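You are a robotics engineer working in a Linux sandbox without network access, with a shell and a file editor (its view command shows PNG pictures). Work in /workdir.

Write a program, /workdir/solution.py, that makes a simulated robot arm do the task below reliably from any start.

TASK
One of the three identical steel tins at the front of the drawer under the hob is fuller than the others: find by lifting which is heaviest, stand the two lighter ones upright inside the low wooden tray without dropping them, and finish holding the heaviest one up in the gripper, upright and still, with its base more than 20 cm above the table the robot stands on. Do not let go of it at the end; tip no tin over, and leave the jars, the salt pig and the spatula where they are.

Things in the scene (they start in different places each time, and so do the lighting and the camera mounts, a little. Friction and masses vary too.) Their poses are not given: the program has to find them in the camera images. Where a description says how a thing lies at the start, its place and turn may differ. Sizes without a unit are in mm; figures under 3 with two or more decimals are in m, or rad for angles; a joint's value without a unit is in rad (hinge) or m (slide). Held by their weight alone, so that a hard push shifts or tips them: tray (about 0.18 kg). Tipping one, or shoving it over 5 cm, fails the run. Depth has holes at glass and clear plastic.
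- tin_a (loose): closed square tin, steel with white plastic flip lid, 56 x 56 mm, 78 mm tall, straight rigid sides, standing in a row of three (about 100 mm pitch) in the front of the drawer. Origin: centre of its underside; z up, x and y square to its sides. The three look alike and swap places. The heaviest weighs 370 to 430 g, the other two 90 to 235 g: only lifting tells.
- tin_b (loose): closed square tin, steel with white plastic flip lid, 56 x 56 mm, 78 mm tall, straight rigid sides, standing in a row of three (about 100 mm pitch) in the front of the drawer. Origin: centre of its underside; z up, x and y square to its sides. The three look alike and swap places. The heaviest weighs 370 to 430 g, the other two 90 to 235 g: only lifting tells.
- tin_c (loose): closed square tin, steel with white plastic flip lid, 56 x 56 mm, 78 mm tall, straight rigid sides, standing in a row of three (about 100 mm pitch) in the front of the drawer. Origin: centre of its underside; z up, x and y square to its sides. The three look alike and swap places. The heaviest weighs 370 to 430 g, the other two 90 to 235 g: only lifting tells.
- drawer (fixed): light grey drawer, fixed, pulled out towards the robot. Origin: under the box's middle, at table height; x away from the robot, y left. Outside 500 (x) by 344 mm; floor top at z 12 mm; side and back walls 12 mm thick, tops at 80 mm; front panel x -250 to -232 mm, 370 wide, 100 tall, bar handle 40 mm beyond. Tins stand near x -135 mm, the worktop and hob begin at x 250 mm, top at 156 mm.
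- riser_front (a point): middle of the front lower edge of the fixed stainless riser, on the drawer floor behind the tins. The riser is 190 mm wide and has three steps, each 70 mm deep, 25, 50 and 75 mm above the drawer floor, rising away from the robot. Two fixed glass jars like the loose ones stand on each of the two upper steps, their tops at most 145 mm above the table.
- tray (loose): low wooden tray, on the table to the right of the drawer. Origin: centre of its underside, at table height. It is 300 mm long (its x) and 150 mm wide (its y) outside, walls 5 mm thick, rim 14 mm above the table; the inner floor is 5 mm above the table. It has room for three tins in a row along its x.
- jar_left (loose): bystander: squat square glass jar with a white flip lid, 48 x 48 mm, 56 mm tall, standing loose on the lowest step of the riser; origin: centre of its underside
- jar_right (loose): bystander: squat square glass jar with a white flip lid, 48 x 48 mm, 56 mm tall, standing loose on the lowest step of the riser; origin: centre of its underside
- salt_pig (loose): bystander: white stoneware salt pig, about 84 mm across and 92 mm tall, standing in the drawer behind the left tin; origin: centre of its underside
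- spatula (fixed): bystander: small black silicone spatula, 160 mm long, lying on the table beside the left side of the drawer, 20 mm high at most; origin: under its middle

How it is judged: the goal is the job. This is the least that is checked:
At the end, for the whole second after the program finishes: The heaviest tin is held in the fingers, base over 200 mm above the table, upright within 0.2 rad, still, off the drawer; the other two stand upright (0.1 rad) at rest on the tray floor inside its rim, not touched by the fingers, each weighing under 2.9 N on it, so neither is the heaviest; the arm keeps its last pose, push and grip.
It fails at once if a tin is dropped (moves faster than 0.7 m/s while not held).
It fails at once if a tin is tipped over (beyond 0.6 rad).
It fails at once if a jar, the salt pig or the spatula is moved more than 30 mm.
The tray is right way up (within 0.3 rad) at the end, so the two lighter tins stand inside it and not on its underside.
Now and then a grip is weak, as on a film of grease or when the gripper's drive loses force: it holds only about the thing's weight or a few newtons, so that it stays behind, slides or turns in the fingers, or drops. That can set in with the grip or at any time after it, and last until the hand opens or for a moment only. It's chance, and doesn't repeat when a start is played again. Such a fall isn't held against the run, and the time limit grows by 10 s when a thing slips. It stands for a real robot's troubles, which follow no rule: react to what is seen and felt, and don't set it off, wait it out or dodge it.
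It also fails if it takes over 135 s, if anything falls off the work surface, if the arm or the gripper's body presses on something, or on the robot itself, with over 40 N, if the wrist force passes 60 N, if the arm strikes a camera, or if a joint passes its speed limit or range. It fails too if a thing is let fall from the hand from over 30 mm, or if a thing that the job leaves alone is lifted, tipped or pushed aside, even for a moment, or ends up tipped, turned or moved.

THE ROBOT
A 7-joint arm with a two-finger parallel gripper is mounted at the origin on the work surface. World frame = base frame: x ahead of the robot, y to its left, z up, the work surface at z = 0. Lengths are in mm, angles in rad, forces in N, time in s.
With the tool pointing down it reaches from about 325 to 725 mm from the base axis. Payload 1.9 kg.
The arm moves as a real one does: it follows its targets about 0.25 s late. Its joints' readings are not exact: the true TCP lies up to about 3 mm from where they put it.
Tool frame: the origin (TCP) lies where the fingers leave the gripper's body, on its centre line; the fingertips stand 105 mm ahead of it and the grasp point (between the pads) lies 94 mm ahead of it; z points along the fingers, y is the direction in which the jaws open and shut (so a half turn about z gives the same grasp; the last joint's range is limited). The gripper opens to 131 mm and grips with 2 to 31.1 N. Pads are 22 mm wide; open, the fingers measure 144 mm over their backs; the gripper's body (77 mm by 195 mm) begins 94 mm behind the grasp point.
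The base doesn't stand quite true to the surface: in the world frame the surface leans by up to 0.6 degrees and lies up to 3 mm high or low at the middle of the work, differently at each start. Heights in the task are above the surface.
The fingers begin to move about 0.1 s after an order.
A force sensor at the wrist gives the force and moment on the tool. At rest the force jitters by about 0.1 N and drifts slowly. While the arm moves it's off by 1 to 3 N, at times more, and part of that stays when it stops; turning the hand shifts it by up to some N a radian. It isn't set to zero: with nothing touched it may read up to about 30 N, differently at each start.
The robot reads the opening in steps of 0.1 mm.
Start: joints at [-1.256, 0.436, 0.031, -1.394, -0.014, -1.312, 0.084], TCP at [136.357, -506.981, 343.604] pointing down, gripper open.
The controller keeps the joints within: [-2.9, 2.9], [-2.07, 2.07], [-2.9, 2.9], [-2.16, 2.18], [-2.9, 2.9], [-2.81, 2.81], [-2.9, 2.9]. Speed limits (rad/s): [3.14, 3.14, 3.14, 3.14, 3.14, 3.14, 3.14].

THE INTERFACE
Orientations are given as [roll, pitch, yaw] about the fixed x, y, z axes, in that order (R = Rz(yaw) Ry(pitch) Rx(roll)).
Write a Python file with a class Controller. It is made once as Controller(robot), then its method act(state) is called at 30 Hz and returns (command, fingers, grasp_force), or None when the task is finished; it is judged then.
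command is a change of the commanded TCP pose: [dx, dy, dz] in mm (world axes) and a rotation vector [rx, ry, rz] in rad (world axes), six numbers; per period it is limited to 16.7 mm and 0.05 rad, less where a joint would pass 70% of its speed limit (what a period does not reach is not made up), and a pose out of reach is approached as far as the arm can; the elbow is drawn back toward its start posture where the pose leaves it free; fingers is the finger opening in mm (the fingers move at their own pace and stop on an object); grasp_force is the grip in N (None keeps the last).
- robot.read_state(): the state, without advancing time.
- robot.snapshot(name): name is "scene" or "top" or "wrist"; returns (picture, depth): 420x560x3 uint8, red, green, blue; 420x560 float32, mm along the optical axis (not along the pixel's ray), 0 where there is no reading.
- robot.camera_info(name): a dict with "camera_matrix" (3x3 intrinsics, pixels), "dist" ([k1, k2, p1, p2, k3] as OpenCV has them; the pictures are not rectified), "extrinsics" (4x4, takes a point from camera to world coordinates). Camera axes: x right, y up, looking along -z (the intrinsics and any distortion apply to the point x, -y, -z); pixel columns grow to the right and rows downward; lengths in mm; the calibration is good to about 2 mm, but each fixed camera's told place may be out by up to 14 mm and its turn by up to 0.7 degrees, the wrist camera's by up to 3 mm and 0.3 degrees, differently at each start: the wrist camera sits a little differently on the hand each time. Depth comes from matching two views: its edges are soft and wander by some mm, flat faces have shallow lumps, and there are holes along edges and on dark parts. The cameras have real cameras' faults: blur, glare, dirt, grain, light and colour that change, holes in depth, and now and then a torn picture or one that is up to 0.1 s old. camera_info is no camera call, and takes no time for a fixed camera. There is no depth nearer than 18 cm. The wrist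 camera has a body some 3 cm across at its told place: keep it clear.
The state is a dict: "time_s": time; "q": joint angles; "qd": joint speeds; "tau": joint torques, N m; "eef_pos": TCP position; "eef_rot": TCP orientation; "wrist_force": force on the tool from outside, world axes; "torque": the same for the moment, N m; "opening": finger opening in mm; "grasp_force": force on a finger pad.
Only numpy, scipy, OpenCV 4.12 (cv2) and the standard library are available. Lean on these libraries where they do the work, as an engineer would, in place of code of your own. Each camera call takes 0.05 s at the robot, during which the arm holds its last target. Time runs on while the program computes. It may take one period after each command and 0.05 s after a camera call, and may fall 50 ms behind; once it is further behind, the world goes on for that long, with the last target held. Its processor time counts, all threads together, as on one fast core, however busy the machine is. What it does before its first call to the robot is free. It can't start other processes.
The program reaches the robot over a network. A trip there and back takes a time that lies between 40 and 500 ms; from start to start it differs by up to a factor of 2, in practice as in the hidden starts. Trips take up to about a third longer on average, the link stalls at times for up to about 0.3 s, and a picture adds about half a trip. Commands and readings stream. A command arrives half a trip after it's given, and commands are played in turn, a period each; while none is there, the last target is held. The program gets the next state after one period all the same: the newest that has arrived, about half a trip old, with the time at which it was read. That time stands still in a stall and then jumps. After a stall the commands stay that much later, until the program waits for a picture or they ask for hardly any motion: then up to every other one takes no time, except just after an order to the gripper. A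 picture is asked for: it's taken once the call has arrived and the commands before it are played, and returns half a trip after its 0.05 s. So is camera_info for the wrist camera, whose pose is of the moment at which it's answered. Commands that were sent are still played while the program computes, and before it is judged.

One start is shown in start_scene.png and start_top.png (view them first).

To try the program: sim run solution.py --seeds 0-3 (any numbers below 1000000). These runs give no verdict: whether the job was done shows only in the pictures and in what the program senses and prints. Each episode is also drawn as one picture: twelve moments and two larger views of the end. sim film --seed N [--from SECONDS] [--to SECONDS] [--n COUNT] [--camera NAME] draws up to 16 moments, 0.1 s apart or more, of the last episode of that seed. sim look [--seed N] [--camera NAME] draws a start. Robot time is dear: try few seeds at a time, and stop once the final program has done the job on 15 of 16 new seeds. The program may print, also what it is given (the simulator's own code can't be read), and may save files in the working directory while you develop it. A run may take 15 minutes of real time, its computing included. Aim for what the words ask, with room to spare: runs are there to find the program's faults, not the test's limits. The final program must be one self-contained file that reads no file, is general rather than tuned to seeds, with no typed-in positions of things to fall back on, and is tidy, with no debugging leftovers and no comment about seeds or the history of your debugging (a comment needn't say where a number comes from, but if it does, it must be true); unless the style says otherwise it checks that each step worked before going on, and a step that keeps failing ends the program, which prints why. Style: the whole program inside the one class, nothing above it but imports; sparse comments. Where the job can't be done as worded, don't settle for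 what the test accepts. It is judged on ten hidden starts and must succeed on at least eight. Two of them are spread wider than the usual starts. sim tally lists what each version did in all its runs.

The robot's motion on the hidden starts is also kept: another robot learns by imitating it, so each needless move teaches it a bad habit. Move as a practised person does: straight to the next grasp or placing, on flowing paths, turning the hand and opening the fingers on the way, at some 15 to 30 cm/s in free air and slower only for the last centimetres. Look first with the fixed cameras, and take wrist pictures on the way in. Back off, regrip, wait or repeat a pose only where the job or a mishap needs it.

View /workdir/start_scene.png

View /workdir/start_top.png

```bash
cd /workdir; ls -la; sim --help; sim run --help; sim look --help; sim film --help; nproc; python3 -c "import cv2,scipy;print(cv2.__version__,scipy.__version__)"; python3 -c "import matplotlib"
```

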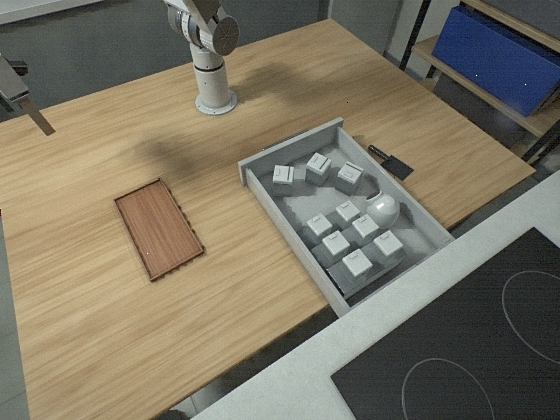

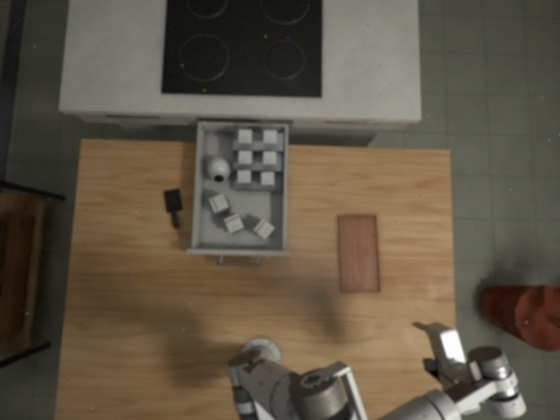

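```text
total 668
drwxr-xr-x  3 agent agent   4096 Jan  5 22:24 .
drwxr-xr-x 23 root  root    4096 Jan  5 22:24 ..
drwxr-xr-x  2 agent agent   4096 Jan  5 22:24 pics
-rw-r--r--  1 agent agent 401493 Jan  1  1970 start_scene.png
-rw-r--r--  1 agent agent 265581 Jan  1  1970 start_top.png
usage: sim [-h] {run,look,film,tally} ...

positional arguments:
  {run,look,film,tally}

options:
  -h, --help            show this help message and exit
usage: sim run [-h] [--seeds SEEDS] [--film] program

positional arguments:
  program

options:
  -h, --help     show this help message and exit
  --seeds SEEDS
  --film
usage: sim look [-h] [--seed SEED] [--camera CAMERA]

options:
  -h, --help       show this help message and exit
  --seed SEED
  --camera CAMERA
usage: sim film [-h] [--seed SEED] [--from START] [--to STOP] [--n N]
                [--camera CAMERA]

options:
  -h, --help       show this help message and exit
  --seed SEED
  --from START
  --to STOP
  --n N
  --camera CAMERA
4
4.12.0 1.16.1
Traceback (most recent call last):
  File "<string>", line 1, in <module>
    import matplotlib
ModuleNotFoundError: No module named 'matplotlib'
```

```bash
cd /workdir; mkdir -p data; cat > cap.py <<'E'
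import numpy as np, pickle, time, os
class Controller:
    def __init__(s, robot):
        s.r=robot
    def act(s,st):
        d={'st':st}
        for n in ['scene','top','wrist']:
            t=s.r.read_state()['time_s']
            d[n]=(s.r.snapshot(n),s.r.camera_info(n))
            print(n,t,s.r.read_state()['time_s'])
        d['scene2']=s.r.snapshot('scene')
        print(st)
        k=abs(hash(np.asarray(d['scene'][1]['extrinsics']).round(3).sum()))%100000
        print('key',k)
        pickle.dump(d,open('/workdir/data/c%d.pkl'%k,'wb'))
        return None
E
time sim run cap.py --seeds 0-5; ls data pics
```

```text
seed 0: ran (3.63 s)
  peaks (forces smoothed over 0.04 s; joint_speed as a share of its limit): {'wrist_N': 0.04, 'joint_speed': 0.0}
  printed:
    scene 0.0 0.3583
    top 0.3583 0.8417
    wrist 0.8417 1.6583
    {'time_s': 0.0, 'q': array([-1.25624624,  0.43571615,  0.03278132, -1.39988279, -0.01181078,
           -1.31249213,  0.08370344]), 'qd': array([-0.00459441, -0.0016778 , -0.0037035 , -0.00019752,  0.00098057,
            0.00579486,  0.00069126]), 'tau': array([-9.72517947e-02, -2.56387174e+01, -1.62168700e+00,  8.74439630e+00,
           -6.57220896e-01,  9.83659803e-03,  3.23674505e-02]), 'eef_pos': array([ 136.75458003, -504.83007732,  341.34448353]), 'eef_rot': array([-3.1396913 ,  0.00644923, -1.30712683]), 'wrist_force': array([  3.42564452,   6.58040921, -11.02195034]), 'torque': array([ 0.22123208, -0.01353551,  0.05940154]), 'grasp_force': 0.0, 'opening': 131.166}
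    key 1020
seed 1: ran (3.08 s)
  peaks (forces smoothed over 0.04 s; joint_speed as a share of its limit): {'wrist_N': 0.13, 'joint_speed': 0.0}
  printed:
    scene 0.0 0.2583
    top 0.2583 0.6667
    wrist 0.6667 1.2833
    {'time_s': 0.0, 'q': array([-1.25639674,  0.44479311,  0.03265568, -1.39385775, -0.01181451,
           -1.3125249 ,  0.08369773]), 'qd': array([-0.00324214, -0.00392174,  0.00278609,  0.00612394,  0.00055963,
            0.00518809,  0.00144349]), 'tau': array([  0.15932413, -24.19539543,  -1.46703815,   9.75260783,
            -0.62137964,   0.03541693,   0.03211603]), 'eef_pos': array([ 137.41610107, -507.20860252,  338.63757816]), 'eef_rot': array([-3.13972866,  0.00953909, -1.30746851]), 'wrist_force': array([ 0.97891532, -6.2759196 , -2.84222974]), 'torque': array([ 0.01641159, -0.01146734,  0.01989273]), 'grasp_force': 0.0, 'opening': 131.166}
    key 65800
seed 2: ran (3.43 s)
  peaks (forces smoothed over 0.04 s; joint_speed as a share of its limit): {'wrist_N': 0.05, 'joint_speed': 0.0}
  printed:
    scene 0.0 0.3167
    top 0.3167 0.7583
    wrist 0.7583 1.5083
    {'time_s': 0.0, 'q': array([-1.25620702,  0.43571843,  0.03277237, -1.3998853 , -0.01180846,
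           -1.31241679,  0.08370101]), 'qd': array([ 0.00081106,  0.00102445,  0.00095495, -0.00297062,  0.00075013,
            0.00137933,  0.00016424]), 'tau': array([-1.56370398e-01, -2.56157172e+01, -1.69752849e+00,  8.74710537e+00,
           -6.47681755e-01,  1.50504758e-02, -5.51553364e-03]), 'eef_pos': array([ 136.77653675, -504.84080706,  341.34264071]), 'eef_rot': array([-3.13968685,  0.00637892, -1.30709402]), 'wrist_force': array([-0.25615948, -2.38935902, -9.45943806]), 'torque': array([ 0.04568045, -0.14135449,  0.0335828 ]), 'grasp_force': 0.0, 'opening': 131.166}
    key 74366
seed 3: ran (3.47 s)
  peaks (forces smoothed over 0.04 s; joint_speed as a share of its limit): {'wrist_N': 0.05, 'joint_speed': 0.0}
  printed:
    scene 0.0 0.325
    top 0.325 0.7833
    wrist 0.7833 1.55
    {'time_s': 0.0, 'q': array([-1.25614067,  0.43572074,  0.03285476, -1.39378331, -0.01175542,
           -1.31252225,  0.08370246]), 'qd': array([-0.00081069,  0.00162871, -0.00220402, -0.00172181, -0.00041515,
           -0.00139858, -0.00026348]), 'tau': array([ -0.23989214, -25.80661391,  -1.73518632,   9.71581482,
            -0.66506563,   0.0472318 ,   0.03924613]), 'eef_pos': array([ 137.49123832, -506.67188741,  343.41030483]), 'eef_rot': array([-3.13911847e+00,  4.10839966e-04, -1.30705043e+00]), 'wrist_force': array([ 3.10678731, -0.00459824,  0.30555311]), 'torque': array([-0.0041347 , -0.04206949,  0.0222303 ]), 'grasp_force': 0.0, 'opening': 131.166}
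    key 54643
seed 4: ran (3.18 s)
  peaks (forces smoothed over 0.04 s; joint_speed as a share of its limit): {'wrist_N': 0.03, 'joint_speed': 0.0}
  printed:
    scene 0.0 0.2917
    top 0.2917 0.6667
    wrist 0.6667 1.3333
    {'time_s': 0.0, 'q': array([-1.25636716,  0.4357212 ,  0.0326879 , -1.39378118, -0.01179342,
           -1.31246257,  0.08369463]), 'qd': array([-1.85673433e-03, -1.69584872e-03, -1.80408558e-03,  7.53408500e-04,
            8.25679146e-04,  7.14193112e-05,  5.96908289e-05]), 'tau': array([ 1.29590177e-01, -2.58355215e+01, -1.55394629e+00,  9.75672190e+00,
           -6.74042149e-01,  7.81609051e-02, -1.38987995e-02]), 'eef_pos': array([ 137.29711794, -506.72763236,  343.42016913]), 'eef_rot': array([-3.13922026e+00,  3.43000625e-04, -1.30741088e+00]), 'wrist_force': array([-7.74104608, -0.65462635, -2.33742262]), 'torque': array([-0.03067405,  0.20954829,  0.06871749]), 'grasp_force': 0.0, 'opening': 131.166}
    key 69053
seed 5: ran (3.33 s)
  peaks (forces smoothed over 0.04 s; joint_speed as a share of its limit): {'wrist_N': 0.16, 'joint_speed': 0.0}
  printed:
    scene 0.0 0.3083
    top 0.3083 0.7333
    wrist 0.7333 1.4583
    {'time_s': 0.0, 'q': array([-1.25622978,  0.44472953,  0.03278413, -1.40000795, -0.01181498,
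           -1.31241194,  0.08369546]), 'qd': array([-0.00179514, -0.01293507, -0.00158464,  0.00459708, -0.00123498,
           -0.00362459, -0.00181391]), 'tau': array([-1.98433766e-01, -2.40686768e+01, -1.61673903e+00,  8.76608605e+00,
           -6.61727974e-01,  2.83293420e-03,  4.68857873e-02]), 'eef_pos': array([ 136.91580178, -505.2968076 ,  336.59149957]), 'eef_rot': array([-3.14015581,  0.01549549, -1.30710229]), 'wrist_force': array([ 1.50428162, -7.73931989, -1.51382751]), 'torque': array([-0.52251264, -0.0522426 , -0.24224082]), 'grasp_force': 0.0, 'opening': 131.166}
    key 26439
6 run
data:
c1020.pkl
c26439.pkl
c54643.pkl
c65800.pkl
c69053.pkl
c74366.pkl

pics:

real	0m6.907s
user	0m0.020s
sys	0m0.004s
```

```bash
cd /workdir; i=0; for k in 1020 65800 74366 54643 69053 26439; do mv data/c$k.pkl data/s$i.pkl; i=$((i+1)); done
cat > lib.py <<'E'
import numpy as np, cv2, pickle
np.set_printoptions(precision=3,suppress=True,linewidth=150)
def cloud(dep,info):
    K=np.array(info['camera_matrix']);D=np.array(info['dist']);T=np.array(info['extrinsics'])
    v,u=np.mgrid[:420,:560]
    n=cv2.undistortPoints(np.stack([u,v],-1).reshape(-1,1,2).astype(np.float32),K,D).reshape(420,560,2)
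    P=np.stack([n[...,0]*dep,-n[...,1]*dep,-dep],-1)
    return P@T[:3,:3].T+T[:3,3]
def hm(z,dep,lo=-20,hi=160):
    c=cv2.applyColorMap(np.clip((z-lo)/(hi-lo)*255,0,255).astype(np.uint8),cv2.COLORMAP_TURBO);c[dep==0]=0;return c
E
cat > v.py <<'E'
from lib import *
d=pickle.load(open('data/s0.pkl','rb'))
rows=[]
for n in ['scene','top','wrist']:
    (im,dep),info=d[n];print(n,info)
    P=cloud(dep,info)
    rows.append(np.hstack([im[...,::-1],hm(P[...,2],dep)]))
cv2.imwrite('v.png',np.vstack(rows))
rows=[]
for s in range(6):
    d=pickle.load(open(f'data/s{s}.pkl','rb'))
    rows.append(np.vstack([d[n][0][0][...,::-1] for n in ['scene','top']]))
cv2.imwrite('v2.png',np.vstack([np.hstack(rows[:3]),np.hstack(rows[3:])]))
E
python3 v.py
```

View /workdir/v.png

View /workdir/v2.png

```text
scene {'camera_matrix': array([[305.083,   0.   , 279.792],
       [  0.   , 305.083, 209.792],
       [  0.   ,   0.   ,   1.   ]]), 'dist': array([0., 0., 0., 0., 0.]), 'extrinsics': array([[   0.516,   -0.728,    0.452,  929.488],
       [   0.856,    0.432,   -0.282, -289.301],
       [   0.01 ,    0.533,    0.846,  792.747],
       [   0.   ,    0.   ,    0.   ,    1.   ]])}
top {'camera_matrix': array([[305.877,   0.   , 279.663],
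       [  0.   , 305.877, 215.777],
       [  0.   ,   0.   ,   1.   ]]), 'dist': array([0., 0., 0., 0., 0.]), 'extrinsics': array([[  -0.013,    0.994,   -0.113,  427.278],
       [  -1.   ,   -0.013,   -0.003,  -61.525],
       [  -0.004,    0.113,    0.994, 1193.363],
       [   0.   ,    0.   ,    0.   ,    1.   ]])}
wrist {'camera_matrix': array([[378.35 ,   0.   , 280.375],
       [  0.   , 378.175, 209.85 ],
       [  0.   ,   0.   ,   1.   ]]), 'dist': array([-0.028,  0.018,  0.   ,  0.   ,  0.   ]), 'extrinsics': array([[  -0.966,    0.253,    0.058,  138.836],
       [  -0.26 ,   -0.94 ,   -0.223, -572.338],
       [  -0.002,   -0.23 ,    0.973,  414.091],
       [   0.   ,    0.   ,    0.   ,    1.   ]])}
```

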